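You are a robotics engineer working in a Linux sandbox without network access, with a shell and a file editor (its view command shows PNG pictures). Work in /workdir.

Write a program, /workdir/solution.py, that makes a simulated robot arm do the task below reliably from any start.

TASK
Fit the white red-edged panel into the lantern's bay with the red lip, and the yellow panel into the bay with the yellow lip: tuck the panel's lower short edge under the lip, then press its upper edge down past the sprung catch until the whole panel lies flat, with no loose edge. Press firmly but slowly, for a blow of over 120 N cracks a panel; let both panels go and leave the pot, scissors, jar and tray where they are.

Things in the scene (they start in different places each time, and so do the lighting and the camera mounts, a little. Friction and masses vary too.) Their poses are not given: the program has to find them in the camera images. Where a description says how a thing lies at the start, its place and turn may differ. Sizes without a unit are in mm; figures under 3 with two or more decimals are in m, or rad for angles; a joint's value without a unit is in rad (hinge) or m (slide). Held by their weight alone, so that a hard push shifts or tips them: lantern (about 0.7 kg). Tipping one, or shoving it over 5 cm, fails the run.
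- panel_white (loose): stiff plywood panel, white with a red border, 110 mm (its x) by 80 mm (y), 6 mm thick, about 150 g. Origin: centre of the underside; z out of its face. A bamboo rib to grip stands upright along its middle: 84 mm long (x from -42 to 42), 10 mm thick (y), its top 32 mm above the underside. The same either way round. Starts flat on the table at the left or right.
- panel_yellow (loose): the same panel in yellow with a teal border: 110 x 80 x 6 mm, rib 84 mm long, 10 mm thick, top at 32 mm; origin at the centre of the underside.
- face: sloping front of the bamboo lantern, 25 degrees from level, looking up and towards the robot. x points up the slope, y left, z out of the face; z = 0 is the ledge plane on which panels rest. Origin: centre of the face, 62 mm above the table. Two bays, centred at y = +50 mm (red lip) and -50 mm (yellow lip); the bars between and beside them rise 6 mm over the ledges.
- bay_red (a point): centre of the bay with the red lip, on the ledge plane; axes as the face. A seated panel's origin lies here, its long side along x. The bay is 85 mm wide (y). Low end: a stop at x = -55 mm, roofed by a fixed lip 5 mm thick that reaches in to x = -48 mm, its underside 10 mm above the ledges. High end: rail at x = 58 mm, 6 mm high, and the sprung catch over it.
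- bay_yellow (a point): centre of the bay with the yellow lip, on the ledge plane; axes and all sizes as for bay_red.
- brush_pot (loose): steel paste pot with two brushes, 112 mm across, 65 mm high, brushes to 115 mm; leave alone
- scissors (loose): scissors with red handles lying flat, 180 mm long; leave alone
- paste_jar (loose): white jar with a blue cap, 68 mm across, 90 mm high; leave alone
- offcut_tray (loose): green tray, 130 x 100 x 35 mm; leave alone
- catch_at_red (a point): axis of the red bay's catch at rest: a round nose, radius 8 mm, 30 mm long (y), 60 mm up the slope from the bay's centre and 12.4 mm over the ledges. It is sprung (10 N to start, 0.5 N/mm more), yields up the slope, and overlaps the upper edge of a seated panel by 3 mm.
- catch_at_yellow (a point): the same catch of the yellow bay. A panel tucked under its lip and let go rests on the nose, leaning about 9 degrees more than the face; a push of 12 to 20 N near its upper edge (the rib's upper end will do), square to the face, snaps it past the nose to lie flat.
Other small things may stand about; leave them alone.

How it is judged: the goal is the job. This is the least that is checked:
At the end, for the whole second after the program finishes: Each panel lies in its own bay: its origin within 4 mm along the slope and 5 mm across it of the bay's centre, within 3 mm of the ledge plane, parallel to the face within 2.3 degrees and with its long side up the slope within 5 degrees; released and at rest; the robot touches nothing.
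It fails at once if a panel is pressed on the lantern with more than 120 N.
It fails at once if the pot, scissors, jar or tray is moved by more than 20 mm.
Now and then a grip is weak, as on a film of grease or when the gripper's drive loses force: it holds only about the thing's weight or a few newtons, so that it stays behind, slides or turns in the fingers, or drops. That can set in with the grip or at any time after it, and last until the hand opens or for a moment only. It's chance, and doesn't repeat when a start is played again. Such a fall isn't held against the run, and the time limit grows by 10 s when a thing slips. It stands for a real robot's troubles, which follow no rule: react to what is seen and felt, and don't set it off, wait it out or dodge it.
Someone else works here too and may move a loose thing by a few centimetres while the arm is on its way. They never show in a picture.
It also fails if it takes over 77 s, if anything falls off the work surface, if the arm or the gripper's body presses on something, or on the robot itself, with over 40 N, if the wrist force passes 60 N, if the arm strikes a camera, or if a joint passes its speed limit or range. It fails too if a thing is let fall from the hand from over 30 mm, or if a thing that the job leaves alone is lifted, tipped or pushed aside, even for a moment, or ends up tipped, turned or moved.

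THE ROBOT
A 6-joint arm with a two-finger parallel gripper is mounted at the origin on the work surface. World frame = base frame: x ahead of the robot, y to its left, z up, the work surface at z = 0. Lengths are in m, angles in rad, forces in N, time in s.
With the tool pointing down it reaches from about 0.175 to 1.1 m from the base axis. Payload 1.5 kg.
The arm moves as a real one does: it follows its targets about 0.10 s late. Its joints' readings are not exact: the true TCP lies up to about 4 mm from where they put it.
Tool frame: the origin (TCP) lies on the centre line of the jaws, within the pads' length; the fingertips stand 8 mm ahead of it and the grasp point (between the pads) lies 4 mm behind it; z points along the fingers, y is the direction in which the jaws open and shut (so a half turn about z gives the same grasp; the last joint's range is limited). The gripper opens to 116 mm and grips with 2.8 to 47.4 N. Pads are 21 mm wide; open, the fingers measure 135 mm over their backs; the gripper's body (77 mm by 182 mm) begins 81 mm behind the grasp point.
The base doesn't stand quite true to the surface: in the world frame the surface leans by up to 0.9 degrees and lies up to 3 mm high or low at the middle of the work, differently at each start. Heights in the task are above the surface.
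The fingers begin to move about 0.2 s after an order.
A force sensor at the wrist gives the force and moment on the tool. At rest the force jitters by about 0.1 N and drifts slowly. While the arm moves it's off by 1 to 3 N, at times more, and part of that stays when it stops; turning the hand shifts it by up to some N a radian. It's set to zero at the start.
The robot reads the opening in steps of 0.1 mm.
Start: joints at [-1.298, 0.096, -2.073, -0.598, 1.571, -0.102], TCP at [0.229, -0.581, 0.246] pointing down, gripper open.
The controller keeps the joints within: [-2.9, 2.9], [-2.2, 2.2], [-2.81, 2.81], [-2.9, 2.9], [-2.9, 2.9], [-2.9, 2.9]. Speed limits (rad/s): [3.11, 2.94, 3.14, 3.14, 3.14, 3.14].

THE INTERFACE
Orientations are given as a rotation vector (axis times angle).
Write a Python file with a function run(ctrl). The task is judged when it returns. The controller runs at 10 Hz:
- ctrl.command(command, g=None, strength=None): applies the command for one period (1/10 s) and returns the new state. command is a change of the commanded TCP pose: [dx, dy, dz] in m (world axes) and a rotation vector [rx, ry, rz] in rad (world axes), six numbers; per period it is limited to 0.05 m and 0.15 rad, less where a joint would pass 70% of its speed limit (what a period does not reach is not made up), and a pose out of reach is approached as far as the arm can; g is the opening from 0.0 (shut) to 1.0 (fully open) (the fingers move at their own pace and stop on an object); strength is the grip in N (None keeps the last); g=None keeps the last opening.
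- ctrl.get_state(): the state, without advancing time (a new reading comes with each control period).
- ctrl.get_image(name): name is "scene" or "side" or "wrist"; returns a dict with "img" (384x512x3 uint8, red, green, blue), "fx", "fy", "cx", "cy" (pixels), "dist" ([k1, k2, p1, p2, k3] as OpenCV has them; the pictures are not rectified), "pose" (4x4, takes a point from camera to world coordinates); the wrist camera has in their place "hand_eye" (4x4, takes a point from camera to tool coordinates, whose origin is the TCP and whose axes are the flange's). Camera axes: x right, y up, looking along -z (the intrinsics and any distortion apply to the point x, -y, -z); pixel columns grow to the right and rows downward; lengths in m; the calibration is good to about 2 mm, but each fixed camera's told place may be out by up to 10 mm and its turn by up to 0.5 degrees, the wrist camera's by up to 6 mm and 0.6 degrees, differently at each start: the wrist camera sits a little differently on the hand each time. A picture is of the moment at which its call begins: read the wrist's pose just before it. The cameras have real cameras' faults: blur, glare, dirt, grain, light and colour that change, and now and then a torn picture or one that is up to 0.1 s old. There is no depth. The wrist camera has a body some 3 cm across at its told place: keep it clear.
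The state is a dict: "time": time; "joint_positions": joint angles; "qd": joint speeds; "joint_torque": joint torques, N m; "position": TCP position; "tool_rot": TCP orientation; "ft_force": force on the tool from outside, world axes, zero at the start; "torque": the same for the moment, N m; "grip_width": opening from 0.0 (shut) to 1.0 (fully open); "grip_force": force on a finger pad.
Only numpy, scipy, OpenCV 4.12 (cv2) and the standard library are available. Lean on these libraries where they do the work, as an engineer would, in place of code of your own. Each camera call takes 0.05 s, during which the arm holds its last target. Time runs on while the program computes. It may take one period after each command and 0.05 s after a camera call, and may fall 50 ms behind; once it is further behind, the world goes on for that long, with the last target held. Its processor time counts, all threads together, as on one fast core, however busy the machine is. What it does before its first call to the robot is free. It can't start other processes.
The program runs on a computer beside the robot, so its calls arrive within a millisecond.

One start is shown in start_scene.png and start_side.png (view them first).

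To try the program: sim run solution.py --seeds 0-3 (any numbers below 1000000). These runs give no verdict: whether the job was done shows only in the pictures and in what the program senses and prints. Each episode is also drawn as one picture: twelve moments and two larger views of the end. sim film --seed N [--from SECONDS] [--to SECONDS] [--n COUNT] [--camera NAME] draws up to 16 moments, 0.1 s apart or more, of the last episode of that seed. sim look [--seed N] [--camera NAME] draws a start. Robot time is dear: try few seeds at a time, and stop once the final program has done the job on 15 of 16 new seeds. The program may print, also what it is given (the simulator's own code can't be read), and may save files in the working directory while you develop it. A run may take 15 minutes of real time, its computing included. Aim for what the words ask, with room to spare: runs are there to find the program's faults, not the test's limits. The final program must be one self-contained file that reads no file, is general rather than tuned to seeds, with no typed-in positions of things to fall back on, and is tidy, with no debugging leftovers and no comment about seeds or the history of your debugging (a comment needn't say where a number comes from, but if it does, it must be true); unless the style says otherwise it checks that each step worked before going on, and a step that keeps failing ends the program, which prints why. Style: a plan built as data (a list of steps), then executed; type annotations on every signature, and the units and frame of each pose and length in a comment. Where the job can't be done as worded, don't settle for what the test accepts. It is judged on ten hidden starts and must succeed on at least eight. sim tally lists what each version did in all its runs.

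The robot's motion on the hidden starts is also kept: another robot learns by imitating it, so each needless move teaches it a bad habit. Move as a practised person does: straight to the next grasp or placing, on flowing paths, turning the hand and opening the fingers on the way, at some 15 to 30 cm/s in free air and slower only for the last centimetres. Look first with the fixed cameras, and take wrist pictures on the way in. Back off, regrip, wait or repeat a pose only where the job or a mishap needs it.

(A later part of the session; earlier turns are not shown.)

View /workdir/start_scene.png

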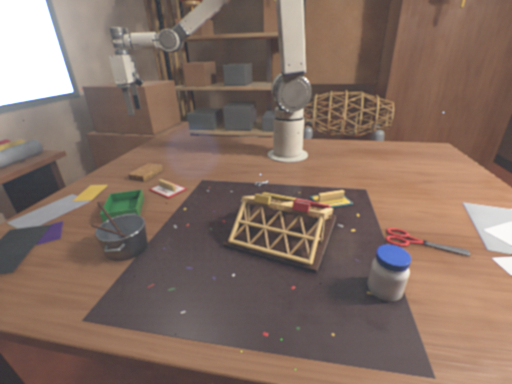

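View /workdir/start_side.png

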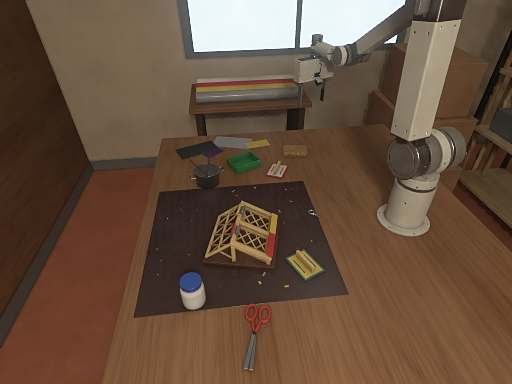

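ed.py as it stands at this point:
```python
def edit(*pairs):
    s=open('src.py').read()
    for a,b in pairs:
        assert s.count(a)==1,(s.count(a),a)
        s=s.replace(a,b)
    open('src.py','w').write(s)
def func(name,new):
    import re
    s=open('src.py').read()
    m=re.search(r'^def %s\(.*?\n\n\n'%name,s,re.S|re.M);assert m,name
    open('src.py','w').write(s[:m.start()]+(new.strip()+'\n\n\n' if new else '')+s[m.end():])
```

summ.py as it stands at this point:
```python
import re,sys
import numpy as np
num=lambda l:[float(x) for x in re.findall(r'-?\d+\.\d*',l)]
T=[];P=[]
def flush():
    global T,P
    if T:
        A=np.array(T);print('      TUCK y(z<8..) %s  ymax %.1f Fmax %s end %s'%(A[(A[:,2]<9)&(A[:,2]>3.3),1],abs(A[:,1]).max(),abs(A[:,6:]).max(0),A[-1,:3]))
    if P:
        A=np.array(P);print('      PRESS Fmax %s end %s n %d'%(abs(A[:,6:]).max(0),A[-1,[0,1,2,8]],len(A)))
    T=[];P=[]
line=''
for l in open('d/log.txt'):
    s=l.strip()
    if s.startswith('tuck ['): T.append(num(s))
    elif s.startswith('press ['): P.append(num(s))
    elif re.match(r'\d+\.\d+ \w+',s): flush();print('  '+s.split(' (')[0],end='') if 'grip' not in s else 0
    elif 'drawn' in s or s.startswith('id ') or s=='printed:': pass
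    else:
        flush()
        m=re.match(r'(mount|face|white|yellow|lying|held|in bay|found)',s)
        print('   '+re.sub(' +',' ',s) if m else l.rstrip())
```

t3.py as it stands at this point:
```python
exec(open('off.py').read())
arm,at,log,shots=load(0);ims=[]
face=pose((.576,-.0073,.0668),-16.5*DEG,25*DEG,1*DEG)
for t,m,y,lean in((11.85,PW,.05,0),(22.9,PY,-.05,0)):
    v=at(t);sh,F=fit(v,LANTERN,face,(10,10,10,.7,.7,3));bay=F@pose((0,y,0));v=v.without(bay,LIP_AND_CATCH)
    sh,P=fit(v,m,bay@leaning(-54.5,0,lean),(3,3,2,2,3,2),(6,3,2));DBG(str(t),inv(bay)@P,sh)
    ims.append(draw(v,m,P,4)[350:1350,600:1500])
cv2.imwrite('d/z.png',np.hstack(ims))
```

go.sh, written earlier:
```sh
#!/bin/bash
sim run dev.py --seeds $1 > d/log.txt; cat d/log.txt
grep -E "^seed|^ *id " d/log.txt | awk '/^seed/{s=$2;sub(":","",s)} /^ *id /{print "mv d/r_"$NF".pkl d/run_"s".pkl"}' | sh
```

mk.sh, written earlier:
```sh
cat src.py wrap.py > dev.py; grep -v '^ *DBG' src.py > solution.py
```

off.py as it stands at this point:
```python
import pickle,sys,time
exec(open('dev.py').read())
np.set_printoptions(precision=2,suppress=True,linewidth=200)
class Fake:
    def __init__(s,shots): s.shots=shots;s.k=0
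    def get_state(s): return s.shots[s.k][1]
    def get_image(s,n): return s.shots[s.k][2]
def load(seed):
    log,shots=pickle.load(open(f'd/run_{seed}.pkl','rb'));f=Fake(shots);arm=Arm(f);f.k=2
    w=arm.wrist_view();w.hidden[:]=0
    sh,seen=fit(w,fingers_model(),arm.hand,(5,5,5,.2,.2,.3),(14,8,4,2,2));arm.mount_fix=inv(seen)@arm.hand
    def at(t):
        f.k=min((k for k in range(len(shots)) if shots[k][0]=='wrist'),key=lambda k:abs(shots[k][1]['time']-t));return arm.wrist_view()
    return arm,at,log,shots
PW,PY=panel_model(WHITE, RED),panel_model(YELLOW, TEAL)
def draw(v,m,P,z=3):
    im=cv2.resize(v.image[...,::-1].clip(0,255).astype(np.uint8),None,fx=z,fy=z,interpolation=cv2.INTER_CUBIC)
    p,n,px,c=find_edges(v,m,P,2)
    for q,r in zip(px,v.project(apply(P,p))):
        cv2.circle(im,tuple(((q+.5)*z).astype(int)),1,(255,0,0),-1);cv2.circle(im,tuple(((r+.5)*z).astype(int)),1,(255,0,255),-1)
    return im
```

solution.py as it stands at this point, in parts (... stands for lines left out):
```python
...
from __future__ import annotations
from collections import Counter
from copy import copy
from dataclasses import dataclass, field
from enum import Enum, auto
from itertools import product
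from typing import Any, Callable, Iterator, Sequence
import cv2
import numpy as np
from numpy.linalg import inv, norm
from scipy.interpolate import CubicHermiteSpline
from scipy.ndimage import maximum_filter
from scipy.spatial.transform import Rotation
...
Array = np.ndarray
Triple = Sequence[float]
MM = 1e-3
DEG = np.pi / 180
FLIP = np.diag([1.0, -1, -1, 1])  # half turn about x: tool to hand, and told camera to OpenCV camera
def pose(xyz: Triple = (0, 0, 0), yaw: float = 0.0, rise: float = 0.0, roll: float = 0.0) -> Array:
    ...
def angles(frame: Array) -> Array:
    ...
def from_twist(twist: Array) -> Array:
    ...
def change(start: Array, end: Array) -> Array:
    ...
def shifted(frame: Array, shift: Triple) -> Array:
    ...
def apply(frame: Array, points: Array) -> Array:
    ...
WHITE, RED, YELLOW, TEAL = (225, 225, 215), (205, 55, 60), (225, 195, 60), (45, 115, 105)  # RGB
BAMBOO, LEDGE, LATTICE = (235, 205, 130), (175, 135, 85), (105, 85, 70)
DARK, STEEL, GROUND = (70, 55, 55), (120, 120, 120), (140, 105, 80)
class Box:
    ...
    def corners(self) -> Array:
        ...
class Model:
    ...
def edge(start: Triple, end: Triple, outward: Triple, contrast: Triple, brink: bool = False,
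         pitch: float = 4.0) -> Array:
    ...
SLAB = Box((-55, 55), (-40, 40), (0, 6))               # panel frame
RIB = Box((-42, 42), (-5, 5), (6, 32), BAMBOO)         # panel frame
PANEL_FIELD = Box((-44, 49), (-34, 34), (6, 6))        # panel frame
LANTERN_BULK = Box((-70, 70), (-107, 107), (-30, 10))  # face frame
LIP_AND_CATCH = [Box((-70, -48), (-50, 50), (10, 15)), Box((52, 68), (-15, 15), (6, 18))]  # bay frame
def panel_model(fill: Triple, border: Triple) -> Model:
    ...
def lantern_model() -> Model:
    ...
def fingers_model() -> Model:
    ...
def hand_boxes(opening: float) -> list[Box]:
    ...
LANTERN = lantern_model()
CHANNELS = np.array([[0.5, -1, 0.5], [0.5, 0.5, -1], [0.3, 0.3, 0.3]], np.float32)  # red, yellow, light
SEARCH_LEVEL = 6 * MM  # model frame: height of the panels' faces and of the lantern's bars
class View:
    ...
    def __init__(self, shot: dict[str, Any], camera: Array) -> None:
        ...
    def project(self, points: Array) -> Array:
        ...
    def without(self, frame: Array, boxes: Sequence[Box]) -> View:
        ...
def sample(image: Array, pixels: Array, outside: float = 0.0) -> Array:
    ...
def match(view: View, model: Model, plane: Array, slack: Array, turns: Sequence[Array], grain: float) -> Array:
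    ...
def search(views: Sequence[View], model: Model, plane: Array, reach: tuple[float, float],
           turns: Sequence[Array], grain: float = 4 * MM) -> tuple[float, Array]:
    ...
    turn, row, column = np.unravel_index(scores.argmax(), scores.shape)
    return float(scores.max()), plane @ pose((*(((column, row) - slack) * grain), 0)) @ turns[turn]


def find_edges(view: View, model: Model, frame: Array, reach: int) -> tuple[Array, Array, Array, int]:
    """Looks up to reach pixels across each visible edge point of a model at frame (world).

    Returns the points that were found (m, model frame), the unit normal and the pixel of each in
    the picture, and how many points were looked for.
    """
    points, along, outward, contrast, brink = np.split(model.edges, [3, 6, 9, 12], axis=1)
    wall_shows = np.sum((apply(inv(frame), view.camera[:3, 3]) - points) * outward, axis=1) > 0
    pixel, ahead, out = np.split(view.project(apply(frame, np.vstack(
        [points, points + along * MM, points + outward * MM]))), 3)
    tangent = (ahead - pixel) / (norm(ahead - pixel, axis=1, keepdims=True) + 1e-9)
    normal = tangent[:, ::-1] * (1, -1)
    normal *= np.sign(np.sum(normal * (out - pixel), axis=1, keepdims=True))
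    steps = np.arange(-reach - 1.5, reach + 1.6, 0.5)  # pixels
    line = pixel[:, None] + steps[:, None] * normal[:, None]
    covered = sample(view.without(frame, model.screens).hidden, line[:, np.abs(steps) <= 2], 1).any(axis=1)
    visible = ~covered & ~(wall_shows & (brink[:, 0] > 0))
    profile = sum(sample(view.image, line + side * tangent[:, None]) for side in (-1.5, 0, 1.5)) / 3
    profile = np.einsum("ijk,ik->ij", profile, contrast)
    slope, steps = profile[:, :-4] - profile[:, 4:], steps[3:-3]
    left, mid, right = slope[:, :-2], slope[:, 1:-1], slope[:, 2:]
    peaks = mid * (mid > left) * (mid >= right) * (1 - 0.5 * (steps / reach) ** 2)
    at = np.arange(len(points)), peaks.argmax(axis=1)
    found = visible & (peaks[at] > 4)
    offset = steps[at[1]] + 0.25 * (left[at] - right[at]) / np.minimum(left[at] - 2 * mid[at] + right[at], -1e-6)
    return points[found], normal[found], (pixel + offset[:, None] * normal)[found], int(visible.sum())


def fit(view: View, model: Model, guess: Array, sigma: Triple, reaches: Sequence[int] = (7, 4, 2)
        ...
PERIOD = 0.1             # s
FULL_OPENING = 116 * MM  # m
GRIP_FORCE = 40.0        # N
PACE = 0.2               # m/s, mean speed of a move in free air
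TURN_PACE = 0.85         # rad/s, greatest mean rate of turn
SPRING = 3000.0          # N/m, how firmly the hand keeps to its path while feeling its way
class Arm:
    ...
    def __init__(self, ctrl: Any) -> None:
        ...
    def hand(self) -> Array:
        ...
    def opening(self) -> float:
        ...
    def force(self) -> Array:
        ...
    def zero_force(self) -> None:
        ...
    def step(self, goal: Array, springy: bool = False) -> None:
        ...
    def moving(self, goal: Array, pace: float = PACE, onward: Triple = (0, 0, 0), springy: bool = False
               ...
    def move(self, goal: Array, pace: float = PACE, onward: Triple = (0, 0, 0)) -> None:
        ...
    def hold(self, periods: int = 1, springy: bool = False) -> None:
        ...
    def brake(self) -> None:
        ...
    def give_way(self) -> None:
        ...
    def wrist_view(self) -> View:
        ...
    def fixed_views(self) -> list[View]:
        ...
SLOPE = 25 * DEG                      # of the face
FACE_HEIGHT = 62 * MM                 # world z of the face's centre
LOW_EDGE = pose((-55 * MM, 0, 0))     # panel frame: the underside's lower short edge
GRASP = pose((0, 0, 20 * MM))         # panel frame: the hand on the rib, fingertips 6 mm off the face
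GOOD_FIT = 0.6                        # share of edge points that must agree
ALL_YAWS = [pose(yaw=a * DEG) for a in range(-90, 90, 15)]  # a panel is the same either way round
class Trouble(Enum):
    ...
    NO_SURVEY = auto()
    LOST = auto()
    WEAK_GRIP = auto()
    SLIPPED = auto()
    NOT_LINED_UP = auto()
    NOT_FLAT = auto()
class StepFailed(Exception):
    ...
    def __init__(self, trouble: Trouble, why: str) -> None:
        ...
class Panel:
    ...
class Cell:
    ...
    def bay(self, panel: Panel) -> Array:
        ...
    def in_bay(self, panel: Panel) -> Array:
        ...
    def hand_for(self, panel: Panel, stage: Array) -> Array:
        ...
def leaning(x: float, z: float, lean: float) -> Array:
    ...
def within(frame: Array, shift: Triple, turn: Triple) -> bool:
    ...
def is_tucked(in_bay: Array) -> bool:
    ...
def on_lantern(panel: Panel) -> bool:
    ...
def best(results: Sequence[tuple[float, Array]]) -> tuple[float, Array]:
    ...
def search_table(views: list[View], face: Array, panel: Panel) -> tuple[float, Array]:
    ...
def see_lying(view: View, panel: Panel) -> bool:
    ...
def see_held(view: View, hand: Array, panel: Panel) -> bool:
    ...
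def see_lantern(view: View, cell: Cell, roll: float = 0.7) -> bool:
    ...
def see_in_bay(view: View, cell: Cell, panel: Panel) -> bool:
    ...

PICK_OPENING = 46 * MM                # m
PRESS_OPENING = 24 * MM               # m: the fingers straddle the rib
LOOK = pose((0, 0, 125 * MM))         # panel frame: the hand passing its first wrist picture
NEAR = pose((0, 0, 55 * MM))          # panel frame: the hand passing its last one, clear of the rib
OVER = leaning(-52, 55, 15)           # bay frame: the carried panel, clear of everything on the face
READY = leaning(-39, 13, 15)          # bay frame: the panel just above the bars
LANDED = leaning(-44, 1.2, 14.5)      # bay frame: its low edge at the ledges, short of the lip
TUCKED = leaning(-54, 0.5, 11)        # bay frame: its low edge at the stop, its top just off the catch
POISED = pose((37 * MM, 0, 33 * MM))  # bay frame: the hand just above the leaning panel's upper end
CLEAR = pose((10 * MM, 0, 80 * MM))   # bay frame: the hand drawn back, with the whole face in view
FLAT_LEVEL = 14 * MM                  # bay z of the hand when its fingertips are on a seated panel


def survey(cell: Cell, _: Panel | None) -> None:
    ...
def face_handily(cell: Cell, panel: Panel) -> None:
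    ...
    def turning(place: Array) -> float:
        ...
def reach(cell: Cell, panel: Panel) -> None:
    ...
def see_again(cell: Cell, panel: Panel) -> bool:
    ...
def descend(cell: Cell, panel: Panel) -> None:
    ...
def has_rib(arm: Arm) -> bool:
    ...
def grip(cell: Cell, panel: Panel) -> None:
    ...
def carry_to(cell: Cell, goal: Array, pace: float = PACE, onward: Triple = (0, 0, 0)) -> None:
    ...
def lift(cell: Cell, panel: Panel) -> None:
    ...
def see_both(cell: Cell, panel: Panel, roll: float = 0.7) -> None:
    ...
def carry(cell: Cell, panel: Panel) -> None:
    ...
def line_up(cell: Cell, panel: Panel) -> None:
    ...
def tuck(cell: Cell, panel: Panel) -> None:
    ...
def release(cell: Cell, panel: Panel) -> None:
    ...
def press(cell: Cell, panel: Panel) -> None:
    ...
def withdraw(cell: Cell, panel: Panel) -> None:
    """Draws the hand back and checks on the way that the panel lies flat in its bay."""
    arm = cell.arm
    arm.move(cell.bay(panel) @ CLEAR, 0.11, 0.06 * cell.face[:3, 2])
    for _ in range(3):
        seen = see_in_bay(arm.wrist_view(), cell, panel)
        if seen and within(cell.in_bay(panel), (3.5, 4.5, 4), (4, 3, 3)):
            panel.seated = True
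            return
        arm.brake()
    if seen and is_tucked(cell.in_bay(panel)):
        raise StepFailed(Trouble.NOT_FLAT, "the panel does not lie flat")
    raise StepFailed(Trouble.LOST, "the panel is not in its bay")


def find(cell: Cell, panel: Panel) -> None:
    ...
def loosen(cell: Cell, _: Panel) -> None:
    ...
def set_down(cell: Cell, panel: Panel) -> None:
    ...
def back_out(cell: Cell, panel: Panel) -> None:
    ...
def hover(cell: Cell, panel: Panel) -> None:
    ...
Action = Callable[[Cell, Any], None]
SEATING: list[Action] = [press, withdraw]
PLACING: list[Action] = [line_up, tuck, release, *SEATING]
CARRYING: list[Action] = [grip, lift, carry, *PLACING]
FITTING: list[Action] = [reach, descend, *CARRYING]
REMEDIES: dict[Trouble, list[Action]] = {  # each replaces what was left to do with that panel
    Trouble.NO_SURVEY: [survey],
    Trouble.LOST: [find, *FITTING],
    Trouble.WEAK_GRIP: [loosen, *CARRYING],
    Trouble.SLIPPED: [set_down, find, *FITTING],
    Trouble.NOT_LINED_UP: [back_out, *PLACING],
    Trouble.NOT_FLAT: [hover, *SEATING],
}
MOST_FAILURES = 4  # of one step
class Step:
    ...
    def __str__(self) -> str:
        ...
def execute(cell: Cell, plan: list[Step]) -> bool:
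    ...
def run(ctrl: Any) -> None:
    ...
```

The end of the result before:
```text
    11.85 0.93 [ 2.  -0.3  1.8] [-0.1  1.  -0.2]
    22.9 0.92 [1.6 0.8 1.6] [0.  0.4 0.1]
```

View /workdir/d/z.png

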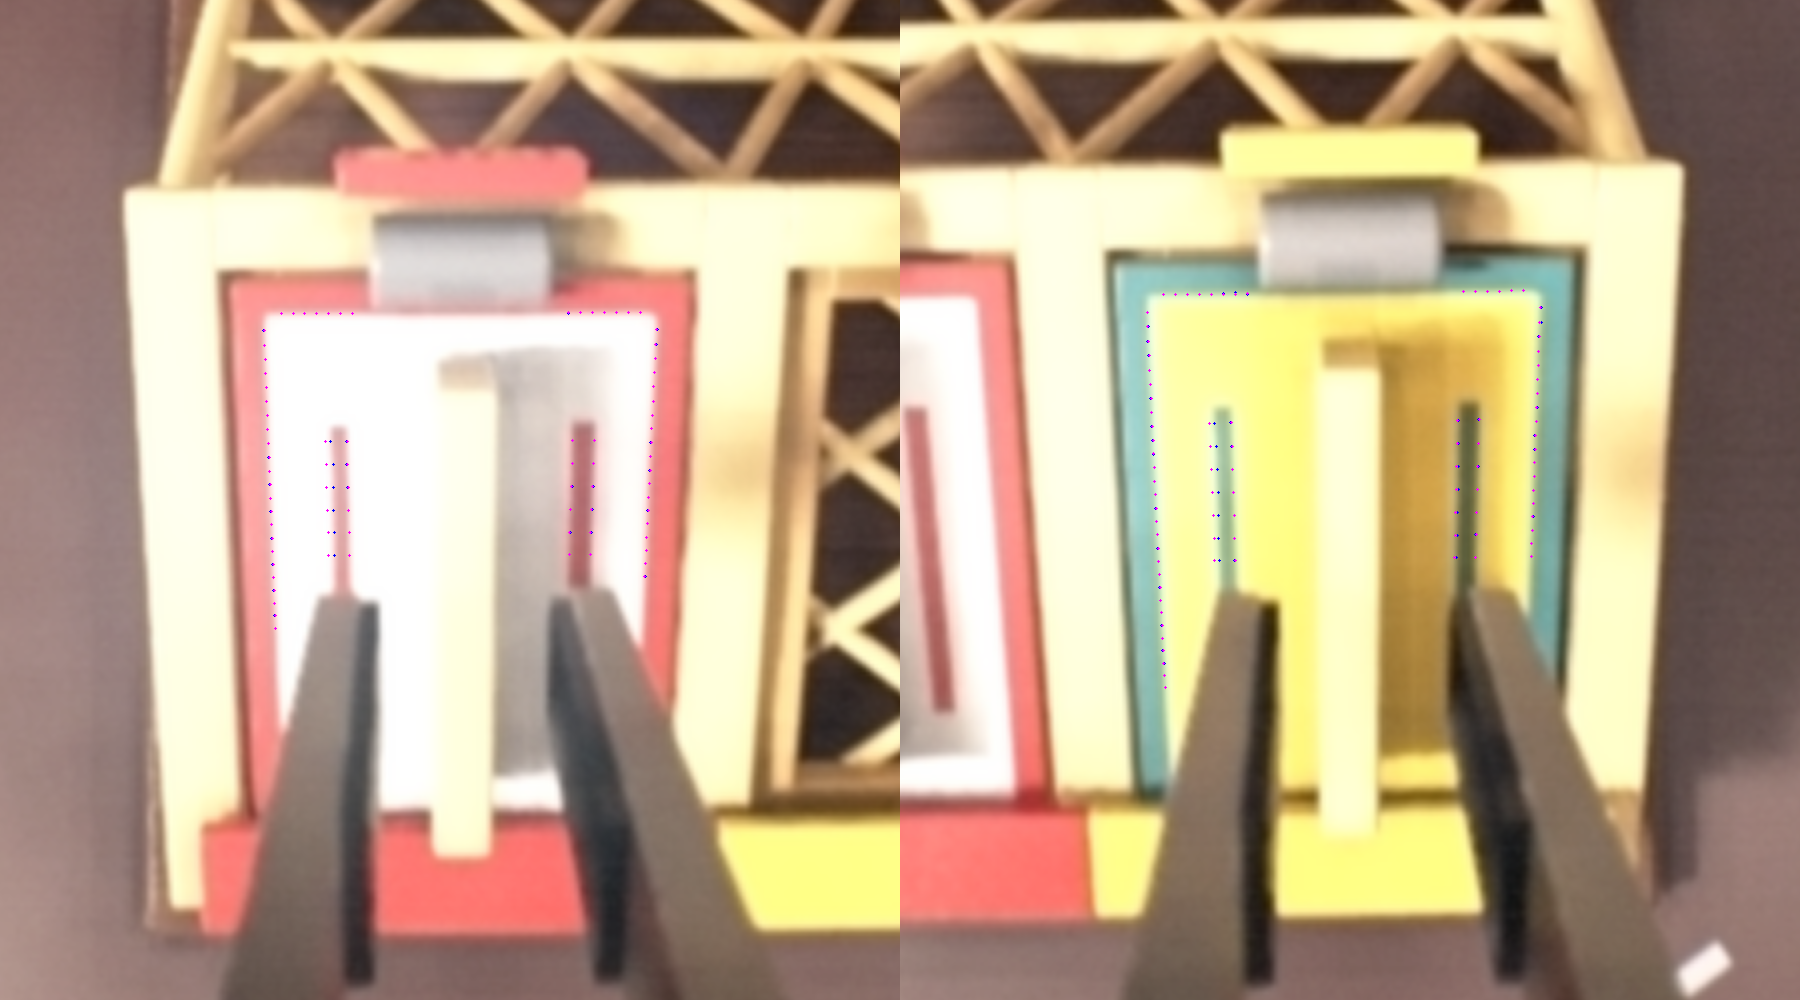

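```bash
cd /workdir; export OMP_NUM_THREADS=1 OPENBLAS_NUM_THREADS=1; python - <<'E'
from ed import *
func('fit','''
def fit(view: View, model: Model, guess: Array, sigma: Sequence[float], reaches: Sequence[int] = (7, 4, 2)
        ) -> tuple[float, Array]:
    """Refines a model's world pose on the picture's edges; returns the share that agree, and the pose.

    sigma: how far the guess may be out along (mm) and about (degrees) the model's own axes;
    reaches: how far to look for the edges in each round (pixels). A seventh unknown, the bloom
    by which light areas spread into dark ones (pixels), keeps glare from biasing the distance.
    """
    stiffness = np.r_[np.array(sigma) * np.repeat([MM, DEG], 3), 0.3] ** -2.0
    unknowns, share, nudge = np.zeros(7), 0.0, 1e-5
    for reach in reaches:
        twist = unknowns[:6]
        points, normal, pixel, count = find_edges(view, model, guess @ from_twist(twist), reach)
        if len(points) < 25:
            return 0.0, guess
        nudged = [apply(guess @ from_twist(twist + d), points) for d in np.vstack([np.zeros(6), nudge * np.eye(6)])]
        miss = np.einsum("kij,ij->ki", view.project(np.vstack(nudged)).reshape(7, -1, 2) - pixel, normal)
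        jacobian = np.c_[(miss[1:] - miss[0]).T / nudge, np.ones(len(points))]
        left = before = miss[0] + unknowns[6]
        for scale in np.geomspace(reach / 2, max(0.6, reach / 6), 6):
            weighted = jacobian.T / (1 + (left / scale) ** 2) ** 2
            step = np.linalg.solve(weighted @ jacobian + np.diag(stiffness), -weighted @ before - stiffness * unknowns)
            left = before + jacobian @ step
        unknowns, share = unknowns + step, np.sum(np.abs(left) < 1) / count
    return float(share), guess @ from_twist(unknowns[:6])
''')
edit(('''    Returns the points that were found (m, model frame), the unit normal and the pixel of each in
    the picture, and how many points were looked for.''','''    Returns the points that were found (m, model frame), the unit normal (light to dark) and the pixel
    of each in the picture, and how many points were looked for.'''),
('''    return points[found], normal[found], (pixel + offset[:, None] * normal)[found], int(visible.sum())''',
'''    darkward = normal * np.sign(contrast.sum(axis=1, keepdims=True))
    return points[found], darkward[found], (pixel + offset[:, None] * normal)[found], int(visible.sum())'''))
E
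sh mk.sh; cat > t4.py <<'E'
src=open('off.py').read()
import re
for name,reps in (('nobloom',[(', 3), 0.3]',', 3), 0.001]')]),('bloom',[]),('bloom24',[('23.8','24'),('z = 7 ','z = 6.5 ')])):
  code=open('dev.py').read()
  for a,b in reps: assert a in code;code=code.replace(a,b)
  exec(src.replace("exec(open('dev.py').read())","exec(code)"));print(name)
  def DBG(*a): pass
  for seed,F in ((0,(.576,-.007,.067,-16.5)),(1,(.613,.045,.062,15.5)),(2,(.589,.023,.064,-14.2)),(3,(.614,.013,.062,2.7)),(4,(.6,-.076,.066,-14)),(5,(.593,.146,.065,-7.5)),(6,(.544,.048,.066,-4.1))):
    arm,at,log,shots=load(seed);o=f'{seed} mount {arm.mount_fix[2,3]*1e3:.1f}'
    ts=[s['time'] for n,s,c in shots if n=='wrist' and 20<s['grip_width']*116<26][:4]
    for t in ts:
        v=at(t);F0=pose(F[:3],F[3]*DEG,25*DEG);y=np.sign((inv(F0)@arm.hand)[1,3])*.05
        p=Panel('',PW if y>0 else PY,y);c=Cell(arm,[p],F0);see_in_bay(v,c,p);B=c.in_bay(p)
        o+=f' | x {B[0,3]*1e3:4.1f} z {B[2,3]*1e3:4.1f} r {angles(B)[1]/DEG:4.1f} fz {c.face[2,3]*1e3:.1f}'
    print(o)
E
python t4.py
```

```text
nobloom
0 mount -2.5 | x  0.4 z  9.6 r  8.7 fz 66.3 | x  2.6 z  2.7 r  2.3 fz 66.7 | x  0.2 z  9.1 r  8.7 fz 66.6 | x  2.3 z  2.2 r  2.3 fz 67.0
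1 mount -1.7 | x -0.0 z  9.8 r  8.0 fz 62.1 | x  0.7 z  0.8 r  0.1 fz 62.4 | x -0.1 z  9.2 r  8.0 fz 62.0 | x  0.6 z  0.4 r -0.2 fz 62.3
2 mount 0.1 | x  0.4 z  9.3 r  9.4 fz 63.7 | x  0.4 z  0.5 r  0.2 fz 64.1 | x  0.0 z  8.9 r  8.0 fz 63.2 | x  0.4 z  0.6 r -0.2 fz 63.5
3 mount -3.3 | x -0.2 z  9.2 r  8.1 fz 62.0 | x  0.5 z  0.7 r -0.0 fz 62.2 | x -0.2 z  8.8 r  8.0 fz 62.0 | x  0.4 z  0.6 r -0.2 fz 62.2
4 mount 3.8 | x -0.0 z  9.2 r  7.6 fz 65.8 | x  0.8 z  1.0 r  0.3 fz 66.2 | x -0.1 z  8.5 r  7.7 fz 65.6 | x  0.5 z  0.4 r  0.0 fz 66.0
5 mount 1.9 | x -0.2 z  8.5 r  7.7 fz 64.8 | x  0.3 z  0.2 r -0.3 fz 65.1 | x  0.3 z  9.4 r  8.9 fz 64.9 | x  0.5 z  0.5 r -0.0 fz 65.3
6 mount -5.0 | x  0.0 z  8.7 r  8.3 fz 65.8 | x  0.6 z  0.6 r -0.4 fz 66.2 | x  0.2 z  9.3 r  8.1 fz 65.8 | x  0.6 z  1.1 r -0.3 fz 66.2
bloom
0 mount -2.4 | x -0.1 z  7.7 r  8.2 fz 66.1 | x  1.8 z  1.9 r  1.0 fz 66.5 | x  0.6 z  9.2 r 10.3 fz 66.9 | x  1.2 z  1.2 r  0.3 fz 67.1
1 mount -1.6 | x  0.3 z 10.3 r  9.2 fz 61.9 | x  0.7 z  0.2 r -0.1 fz 62.9 | x  0.2 z  9.7 r  9.0 fz 62.0 | x  0.7 z  0.2 r -0.4 fz 62.7
2 mount 0.2 | x  0.3 z  9.1 r  9.4 fz 63.6 | x  0.3 z  0.3 r  0.2 fz 64.1 | x  0.2 z  9.1 r  9.2 fz 63.3 | x  0.4 z  0.4 r -0.2 fz 63.6
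3 mount -3.2 | x  0.2 z  9.8 r  9.5 fz 62.0 | x  0.4 z  0.6 r -0.1 fz 62.4 | x  0.1 z  9.2 r  9.1 fz 62.1 | x  0.3 z  0.4 r -0.2 fz 62.3
4 mount 4.0 | x  0.4 z  9.6 r  9.4 fz 66.0 | x  0.6 z  1.1 r  0.4 fz 65.8 | x  0.3 z  9.0 r  9.3 fz 65.7 | x  0.4 z  0.5 r  0.0 fz 65.8
5 mount 2.2 | x  0.1 z  8.6 r  9.0 fz 65.2 | x  0.1 z  0.8 r -0.1 fz 64.7 | x  0.4 z  9.5 r  8.9 fz 65.0 | x  0.2 z  1.3 r  0.4 fz 64.5
6 mount -4.9 | x  0.2 z  8.6 r  9.3 fz 66.1 | x  0.4 z  0.7 r -0.3 fz 65.9 | x  0.4 z  9.3 r  9.1 fz 66.0 | x  0.4 z  0.7 r -0.3 fz 66.2
bloom24
0 mount -2.4 | x -0.2 z  8.0 r  8.0 fz 66.1 | x  1.7 z  2.0 r  1.0 fz 66.5 | x -0.3 z  7.3 r  8.5 fz 66.9 | x  1.0 z  1.2 r  0.4 fz 67.1
1 mount -1.6 | x -0.3 z  9.0 r  8.1 fz 61.9 | x  0.5 z  0.0 r -0.1 fz 62.9 | x  0.1 z  9.7 r  9.1 fz 62.0 | x  0.5 z  0.0 r -0.2 fz 62.7
2 mount 0.2 | x  0.2 z  9.6 r  9.4 fz 63.6 | x  0.3 z  0.6 r  0.3 fz 64.1 | x  0.1 z  9.4 r  9.3 fz 63.3 | x  0.2 z  0.4 r -0.1 fz 63.6
3 mount -3.2 | x -0.3 z  8.6 r  8.4 fz 62.0 | x  0.2 z  0.4 r  0.0 fz 62.4 | x -0.0 z  9.5 r  9.1 fz 62.1 | x  0.2 z  0.5 r -0.2 fz 62.3
4 mount 4.0 | x -0.3 z  8.1 r  7.9 fz 66.0 | x  0.5 z  1.1 r  0.5 fz 65.8 | x  0.1 z  9.1 r  9.3 fz 65.7 | x  0.3 z  0.6 r  0.1 fz 65.8
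5 mount 2.2 | x -0.0 z  9.0 r  9.1 fz 65.2 | x -0.0 z  0.8 r  0.0 fz 64.7 | x  0.2 z  9.8 r  9.0 fz 65.0 | x  0.1 z  1.4 r  0.4 fz 64.5
6 mount -4.9 | x -0.2 z  7.7 r  8.3 fz 66.1 | x  0.3 z  0.6 r -0.3 fz 65.9 | x -0.3 z  7.8 r  8.0 fz 66.0 | x  0.4 z  0.8 r  0.0 fz 66.2
```

```bash
cd /workdir; python - <<'E'
from ed import *
edit(('(3.5, 4.5, 4), (4, 3, 3)','(4, 4.5, 4.5), (4, 3.5, 3.5)'),('leaning(-44, 1.2, 14.5)','leaning(-44, 2.6, 14.5)'),('leaning(-54, 0.5, 11)  ','leaning(-53.5, 0.8, 11)'))
E
sh mk.sh; ./go.sh 7-14 >/dev/null; python summ.py | grep -vE "survey|^   (white|yellow)|reach +lying (1.00|0.9)|descend +lying (1.00|0.9)|^   face (0.[89]|1.0)|(withdraw|release) +face (0.[89]|1.0)"
```

```text
seed 7: ran (25.47 s, 0.12 s of it while the program computed)
  peaks (forces smoothed over 0.04 s; joint_speed as a share of its limit): {'wrist_N': 13.6, 'joint_speed': 0.37}
   face 0.60 0.91 [646.1 103.8 62.3] [-9.3 25.1 0.8]
  3.88 lift   held 1.00 [ 0.3 0.2 -20.6] [-0. 0.1 0. ]
  4.58 carry   held 1.00 [ 0.3 0.2 -20.5] [0. 0. 0.]
  7.33 line_up   held 1.00 [ 0.3 0.2 -20.5] [0. 0. 0.]
  8.18 tuck      TUCK y(z<8..) [-1.5  2.9]  ymax 3.3 Fmax [1.2 1.4 5.1] end [-54.1   2.9   3.4]
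   in bay 1.00 [ 0.3 -1.8 9.4] [0. 9.3 0.6]
  9.72 press      PRESS Fmax [ 6.6  1.2 13.3] end [25.7 -3.5 14.8  8.7] n 13
   in bay 1.00 [ 0.5 -1.9 0.7] [-0.1 -0. 0.5]
  16.02 lift   held 1.00 [ 0.6 0.2 -19.7] [-0. 0.1 -0. ]
  16.73 carry   held 1.00 [ 0.4 0.2 -19.9] [0. 0.1 0. ]
  18.57 line_up   held 1.00 [ 0.4 0.2 -19.9] [0. 0.1 0. ]
  19.43 tuck      TUCK y(z<8..) [-1.2 -1.2]  ymax 1.7 Fmax [1.6 0.7 1.3] end [-53.5   1.5   2.6]
   in bay 1.00 [0.1 1.4 8.9] [-0. 9.2 0.2]
  20.98 press      PRESS Fmax [ 8.   2.8 14.4] end [25.8  1.2 14.8 11.7] n 14
   in bay 1.00 [0.2 2.3 0.6] [ 0.2 -0.3 0.2]
    Both panels lie flat in their bays.
seed 8: ran (24.7 s, 0.15 s of it while the program computed)
  peaks (forces smoothed over 0.04 s; joint_speed as a share of its limit): {'wrist_N': 14.14, 'joint_speed': 0.52}; upsets: ['panel_white was moved 16 mm at 13.1 s']
   face 0.70 0.93 [586.9 105.9 61.9] [10.4 25.3 -0.8]
  3.60 lift   held 1.00 [ -1.8 0.1 -21.1] [-0. -0. 0.]
  4.30 carry   held 1.00 [ -1.5 0.1 -20.9] [ 0. -0.1 0. ]
  6.55 line_up   held 1.00 [ -1.5 0.1 -21. ] [ 0. -0.1 0. ]
  7.60 tuck      TUCK y(z<8..) [-0.7 -0.2]  ymax 0.7 Fmax [0.5 0.4 0.6] end [-53.    0.3   2.6]
   in bay 1.00 [0.3 0.4 9.1] [-0. 9.2 0.8]
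  9.15 press      PRESS Fmax [ 7.6  1.6 14. ] end [26.4  1.1 14.4 10.4] n 14
   in bay 1.00 [0.4 0.4 0.3] [0.2 0.3 0.7]
  15.55 lift   held 1.00 [ 0. 0. -19.9] [ 0. -0.1 0. ]
  16.25 carry   held 1.00 [ 0.3 0.1 -19.9] [ 0. -0.4 0. ]
  17.80 line_up   held 1.00 [ 0.2 0.1 -20. ] [ 0. -0.3 0. ]
  18.65 tuck      TUCK y(z<8..) [1.2 1.2]  ymax 1.3 Fmax [1.7 1.3 1.5] end [-52.7  -0.1   2.5]
   in bay 1.00 [ 0.2 -1. 9.4] [-0.1 9.1 0.3]
  20.20 press      PRESS Fmax [ 7.1  1.  13. ] end [25.   0.5 14.5 10.7] n 14
   in bay 1.00 [ 0.5 -1.1 0.4] [-0. 0. 0.4]
    Both panels lie flat in their bays.
seed 9: ran (25.79 s, 0.14 s of it while the program computed)
  peaks (forces smoothed over 0.04 s; joint_speed as a share of its limit): {'wrist_N': 13.92, 'joint_speed': 0.47}; upsets: ['panel_white was moved 22 mm at 14.0 s']
   face 0.77 0.90 [604. 28.5 60.5] [10.9 24.8 -0.9]
  4.89 lift   held 1.00 [ -0.4 0.1 -18.8] [ 0.1 -0.2 0. ]
  5.59 carry   held 1.00 [ -0.5 0.2 -18.9] [ 0.1 -0.1 0. ]
  7.44 line_up   held 1.00 [ -0.5 0.2 -19.1] [ 0.1 -0.2 0. ]
  8.39 tuck      TUCK y(z<8..) [-0.8]  ymax 1.7 Fmax [3.6 0.4 4.1] end [-52.8   0.7   2.6]
   in bay 1.00 [0.1 0.7 9. ] [0. 8.9 0.1]
  9.94 press      PRESS Fmax [ 8.1  2.1 14.2] end [25.7  2.4 14.1  8.1] n 14
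   in bay 1.00 [0.4 0.7 0.1] [-0. -0.5 0.2]
  16.54 lift   held 1.00 [ -2. 0.1 -21.1] [ 0. -0.2 -0. ]
  17.24 carry   held 1.00 [ -2.1 0.2 -21.2] [ 0.1 -0.2 0. ]
  18.79 line_up   held 1.00 [ -2.1 0.2 -21.3] [ 0.1 -0.2 0. ]
  19.74 tuck      TUCK y(z<8..) [0.9]  ymax 2.5 Fmax [1.9 1.2 0.7] end [-53.   -2.5   2.5]
   in bay 1.00 [0.2 0.7 9.4] [0. 8.9 0.7]
  21.29 press      PRESS Fmax [ 7.   1.5 12.3] end [25.3  1.7 14.   8.1] n 14
   in bay 1.00 [0.5 0.5 0.6] [-0.1 -0.1 0.3]
    Both panels lie flat in their bays.
seed 10: ran (25.69 s, 0.14 s of it while the program computed)
  peaks (forces smoothed over 0.04 s; joint_speed as a share of its limit): {'wrist_N': 13.31, 'joint_speed': 0.39}
   face 0.78 0.92 [622.8 -33.8 64. ] [-12.3 24.6 1.6]
  3.49 lift   held 1.00 [ -0.9 -0. -20.1] [0. 0.4 0. ]
  4.19 carry   held 0.99 [ -0.3 0.1 -19.3] [0. 0.5 0. ]
  6.54 line_up   held 1.00 [ -0.4 0.1 -19.6] [0. 0.4 0. ]
  7.49 tuck      TUCK y(z<8..) [-0.7]  ymax 2.0 Fmax [0.9 0.5 2.7] end [-53.9   1.9   2.7]
   in bay 1.00 [0.5 0.8 9.6] [0. 9.6 0.7]
  9.04 press      PRESS Fmax [ 6.4  0.8 13.7] end [25.3  0.3 13.8  8.2] n 14
   in bay 1.00 [0.9 0.7 0.8] [-0.1 0.2 0.3]
  15.74 lift   held 1.00 [ -0.8 0.1 -20. ] [0. 0. 0.]
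  16.44 carry   held 1.00 [ -2.1 0.2 -25.4] [ 0. -0.2 0. ]
  18.69 line_up   held 1.00 [ -2.2 0.2 -25.7] [ 0. -0.3 0. ]
  19.54 tuck      TUCK y(z<8..) [1.5]  ymax 1.5 Fmax [0.9 0.7 2.3] end [-53.1  -1.3   2.5]
   in bay 1.00 [ 0.2 -1.4 8.8] [-0.1 9.3 0.4]
  21.09 press      PRESS Fmax [ 6.2  1.4 14.4] end [25.4 -2.8 13.6 12.1] n 15
   in bay 1.00 [ 0.5 -1.9 0.2] [0. 0.1 0.5]
    Both panels lie flat in their bays.
seed 11: ran (24.33 s, 0.18 s of it while the program computed)
  peaks (forces smoothed over 0.04 s; joint_speed as a share of its limit): {'wrist_N': 14.03, 'joint_speed': 0.42}
   face 0.61 0.84 [580.5 94.3 62.5] [-16.1 25.3 0.2]
  4.43 lift   held 1.00 [ -2.1 0.1 -20.7] [ 0. 0.1 -0. ]
  5.13 carry   held 1.00 [ -1.7 0.2 -20.9] [0.1 0.1 0. ]
  6.98 line_up   held 1.00 [ -1.8 0.2 -21.1] [0.1 0.1 0. ]
  7.83 tuck      TUCK y(z<8..) [-1.1  0.1]  ymax 3.2 Fmax [0.9 1.3 0.6] end [-53.7   1.    2.7]
   in bay 1.00 [ 0.3 -2.5 8.9] [-0.1 9.3 0.4]
  9.38 press      PRESS Fmax [ 7.   2.  12.5] end [25.1 -3.7 14.5  8.9] n 14
   in bay 1.00 [ 0.4 -2.5 0.4] [ 0.1 -0.1 0.5]
  12.23 reach   lying 0.88 [382.3 245.1 -2.1] [30.3 0.2 -0. ]
  15.38 lift   held 1.00 [ 1. 0.1 -19.9] [0. 0.3 0. ]
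  16.08 carry   held 1.00 [ 1.1 0.2 -20. ] [0. 0.1 0. ]
  17.43 line_up   held 1.00 [ 1. 0.2 -20. ] [0.1 0.3 0. ]
  18.28 tuck      TUCK y(z<8..) [0.1 0.2]  ymax 1.8 Fmax [0.8 0.5 3.4] end [-52.8  -0.5   2.6]
   in bay 1.00 [ 0.3 -0.9 9.2] [-0. 9.2 0.3]
  19.83 press      PRESS Fmax [ 7.1  2.7 15.1] end [26.1 -2.3 14.2  9.6] n 14
   in bay 1.00 [ 0.6 -0.6 0.5] [0. 0. 0.3]
    Both panels lie flat in their bays.
seed 12: ran (24.56 s, 0.11 s of it while the program computed)
  peaks (forces smoothed over 0.04 s; joint_speed as a share of its limit): {'wrist_N': 15.79, 'joint_speed': 0.49}
   face 0.77 0.94 [503.2 78.3 62.5] [-10.7 25.2 0.8]
  0.10 reach   lying 0.86 [ 521.2 -398.4 6.8] [-51.6 0.5 0.5]
  2.06 descend   lying 0.85 [ 520.6 -398.3 10.5] [-51.3 -5.3 0.6]
  3.76 lift   held 0.95 [ -1.1 0.1 -25.4] [-0.2 5.9 0. ]
  4.46 carry   held 0.90 [ 1.4 0.1 -25. ] [-0.2 6.1 0. ]
  7.21 line_up   held 0.89 [ 1.2 0.1 -25.1] [-0.2 6. 0. ]
  8.06 tuck      TUCK y(z<8..) [-1.1  3.1]  ymax 3.1 Fmax [6.5 2.6 7.7] end [-51.4   3.1   3.4]
   in bay 1.00 [ 0.3 -1.6 10.7] [-0.2 9.2 1. ]
  9.61 press      PRESS Fmax [ 9.9  1.8 14.7] end [24.8 -2.9 15.7 10.9] n 13
   in bay 1.00 [ 0.5 -1.6 0.5] [-0.1 0.1 0.5]
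  15.41 lift   held 1.00 [ -1.9 0. -21.2] [-0.2 -0.2 -0. ]
  16.11 carry   held 0.99 [ -1.8 0.2 -20.9] [-0.2 -0.1 0. ]
   face 0.79 [495.8 83.4 63.5] [-10.5 25.8 -0.4]
  17.66 line_up   held 0.99 [ -2. 0.2 -21.1] [-0.2 -0.2 0. ]
  18.51 tuck      TUCK y(z<8..) [ 0.  -0.2]  ymax 0.7 Fmax [0.4 0.5 0.6] end [-52.1   0.1   2.3]
   in bay 1.00 [0.2 0. 9.5] [-0. 9.2 0.7]
  20.06 press      PRESS Fmax [ 7.8  0.9 14.6] end [24.9 -0.5 15.1 10.4] n 14
   in bay 1.00 [0.8 0. 0.2] [ 0. -0.1 0.4]
    Both panels lie flat in their bays.
seed 13: ran (25.7 s, 0.15 s of it while the program computed)
  peaks (forces smoothed over 0.04 s; joint_speed as a share of its limit): {'wrist_N': 13.64, 'joint_speed': 0.48}; upsets: ['panel_white was moved 32 mm at 1.6 s']
  4.40 lift   held 1.00 [ -2.9 0.2 -21.9] [-0. -0.4 0. ]
  5.10 carry   held 1.00 [ -2.6 0.2 -21.7] [ 0.1 -0.5 0. ]
  6.95 line_up   held 1.00 [ -2.7 0.2 -21.8] [ 0. -0.5 0. ]
  7.90 tuck      TUCK y(z<8..) [-0.5]  ymax 2.9 Fmax [0.7 1.3 1.1] end [-53.6   1.2   2.7]
   in bay 1.00 [ 0.2 -2.4 9.3] [-0. 9.2 0.2]
  9.45 press      PRESS Fmax [ 6.9  1.4 14.3] end [26.1 -3.2 13.8 12.5] n 15
   in bay 1.00 [ 0.5 -2.5 0.7] [ 0. -0.1 0.7]
  16.05 lift   held 1.00 [ -0.8 0.1 -20.8] [0.1 0.3 0. ]
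  16.75 carry   held 1.00 [ -4.1 0.1 -22.8] [ 0.1 -2.9 0. ]
  18.80 line_up   held 1.00 [ -4.3 0.1 -23. ] [ 0.1 -3. 0. ]
  19.65 tuck      TUCK y(z<8..) [-1.2]  ymax 1.2 Fmax [1.1 0.6 2.1] end [-53.8   0.4   2.6]
   in bay 1.00 [0.2 0.9 9.3] [-0. 9.1 -0. ]
  21.20 press      PRESS Fmax [ 6.6  1.7 13.4] end [26.8  2.3 14.3 13.4] n 15
   in bay 1.00 [0.4 0.7 0.5] [ 0.1 -0.4 -0.1]
    Both panels lie flat in their bays.
seed 14: ran (25.38 s, 0.13 s of it while the program computed)
  peaks (forces smoothed over 0.04 s; joint_speed as a share of its limit): {'wrist_N': 14.98, 'joint_speed': 0.59}
   face 0.71 0.88 [589.2 -24.2 62.3] [11.8 25.2 1.5]
  4.48 lift   held 1.00 [ 0.8 0.1 -20.6] [-0.1 0. 0. ]
  5.18 carry   held 1.00 [ 0.8 0.2 -20.7] [-0.1 -0.1 0. ]
  6.33 line_up   held 1.00 [ 0.7 0.2 -20.9] [-0.1 -0.1 0. ]
   face 0.63 [584. -24.5 62.9] [12.9 25.4 0.4]
  7.18 tuck      TUCK y(z<8..) [0.3 0.6]  ymax 3.3 Fmax [6.1 4.  9.8] end [-54.3  -2.4   3. ]
   in bay 1.00 [0.2 1.8 9.6] [0. 9.1 0.1]
  8.73 press      PRESS Fmax [ 8.1  4.5 13.9] end [26.6  2.6 15.  13.9] n 14
   in bay 1.00 [0.5 1.5 0.4] [-0.1 -0.2 0.2]
  15.93 lift   held 1.00 [ 0.3 0.1 -19.7] [-0.1 -0.1 -0. ]
  16.63 carry   held 1.00 [ 0.3 0.2 -19.8] [-0.1 0.1 0. ]
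  18.58 line_up   held 1.00 [ 0.3 0.2 -19.8] [-0.1 -0.1 0. ]
  19.53 tuck      TUCK y(z<8..) [1.]  ymax 3.3 Fmax [0.8 1.7 4.4] end [-53.6  -1.5   2.8]
   in bay 1.00 [ 0.5 2.6 10.4] [-0.1 9.4 0.3]
  21.08 press      PRESS Fmax [ 8.4  1.6 15.7] end [26.8  3.8 15.7  9.7] n 13
   in bay 1.00 [0.5 2.3 0.4] [-0.1 -0.3 0.2]
    Both panels lie flat in their bays.
8 run
```

```bash
cd /workdir; export OMP_NUM_THREADS=1 OPENBLAS_NUM_THREADS=1; python summ.py | awk '/^seed 1[24]/{p=1} /^seed 13/{p=0} p' | grep -E "face|seed" ; cat > t3.py <<'E'
exec(open('off.py').read())
ims=[]
arm,at,log,shots=load(12)
for t in (2.0,2.8):
    v=at(t);sh,P=fit(v,PW,pose((.521,-.398,.005),-51.5*DEG),(10,10,10,1.5,1.5,10));DBG('',P,sh);ims.append(draw(v,PW,P,2))
arm,at,log,shots=load(14)
for t in (6.3,7.15):
    v=at(t);v=v.without(arm.hand@inv(GRASP),[SLAB,RIB]);sh,P=fit(v,LANTERN,pose((.584,-.0245,.063),12.*DEG,25*DEG),(10,10,10,.7,.7,3));DBG('',P,sh);ims.append(draw(v,LANTERN,P,2))
cv2.imwrite('d/z.png',np.vstack([np.hstack(ims[:2]),np.hstack(ims[2:])]))
E
python t3.py
```

View /workdir/d/z.png

```text
seed 12: ran (24.56 s, 0.11 s of it while the program computed)
   face 0.77 0.94 [503.2 78.3 62.5] [-10.7 25.2 0.8]
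   face 0.84 [500.3 79.9 63.8] [-10.9 25.4 0.5]
   face 0.94 [500.3 79.7 63.7] [-10.9 25.6 0.5]
  9.21 release   face 0.87 [496.3 83.1 62.1] [-10.2 26. -0.3]
  11.56 withdraw   face 0.86 [495.9 83.6 63.2] [-10.5 25.8 -0.1]
   face 0.79 [495.8 83.4 63.5] [-10.5 25.8 -0.4]
   face 0.98 [495.8 83. 63.6] [-10.4 25.7 -0.4]
  19.66 release   face 0.83 [496. 82.7 62.9] [-10.4 25.8 0. ]
  22.21 withdraw   face 0.91 [495.8 82.9 63.7] [-10.4 25.8 0. ]
seed 14: ran (25.38 s, 0.13 s of it while the program computed)
   face 0.71 0.88 [589.2 -24.2 62.3] [11.8 25.2 1.5]
   face 0.85 [584.5 -23.5 61.9] [13.2 25.1 0.3]
   face 0.63 [584. -24.5 62.9] [12.9 25.4 0.4]
  8.33 release   face 0.83 [583.1 -25.4 63.2] [12.9 25.7 -0.2]
  10.88 withdraw   face 0.93 [583.6 -25.8 63.9] [13.1 25.6 -0.4]
   face 0.83 [583.6 -25.1 64.2] [13. 25.5 -0.3]
   face 0.95 [584. -25.4 63.6] [13.1 25.6 -0.4]
  20.68 release   face 0.87 [584.7 -26. 62.3] [13.4 25.8 -0.1]
  23.13 withdraw   face 0.90 [583.9 -25.9 64. ] [13.2 25.6 -0.5]
     1.00 [ 517.8 -394.     6.7] [-51.6   0.9   0.4]
     0.86 [ 520.5 -398.3   10.5] [-51.2  -5.5   0.1]
     0.82 [583.9 -23.9  62.6] [13. 25. -0.]
     0.86 [583.4 -24.   63.7] [12.9 25.5 -0.6]
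```

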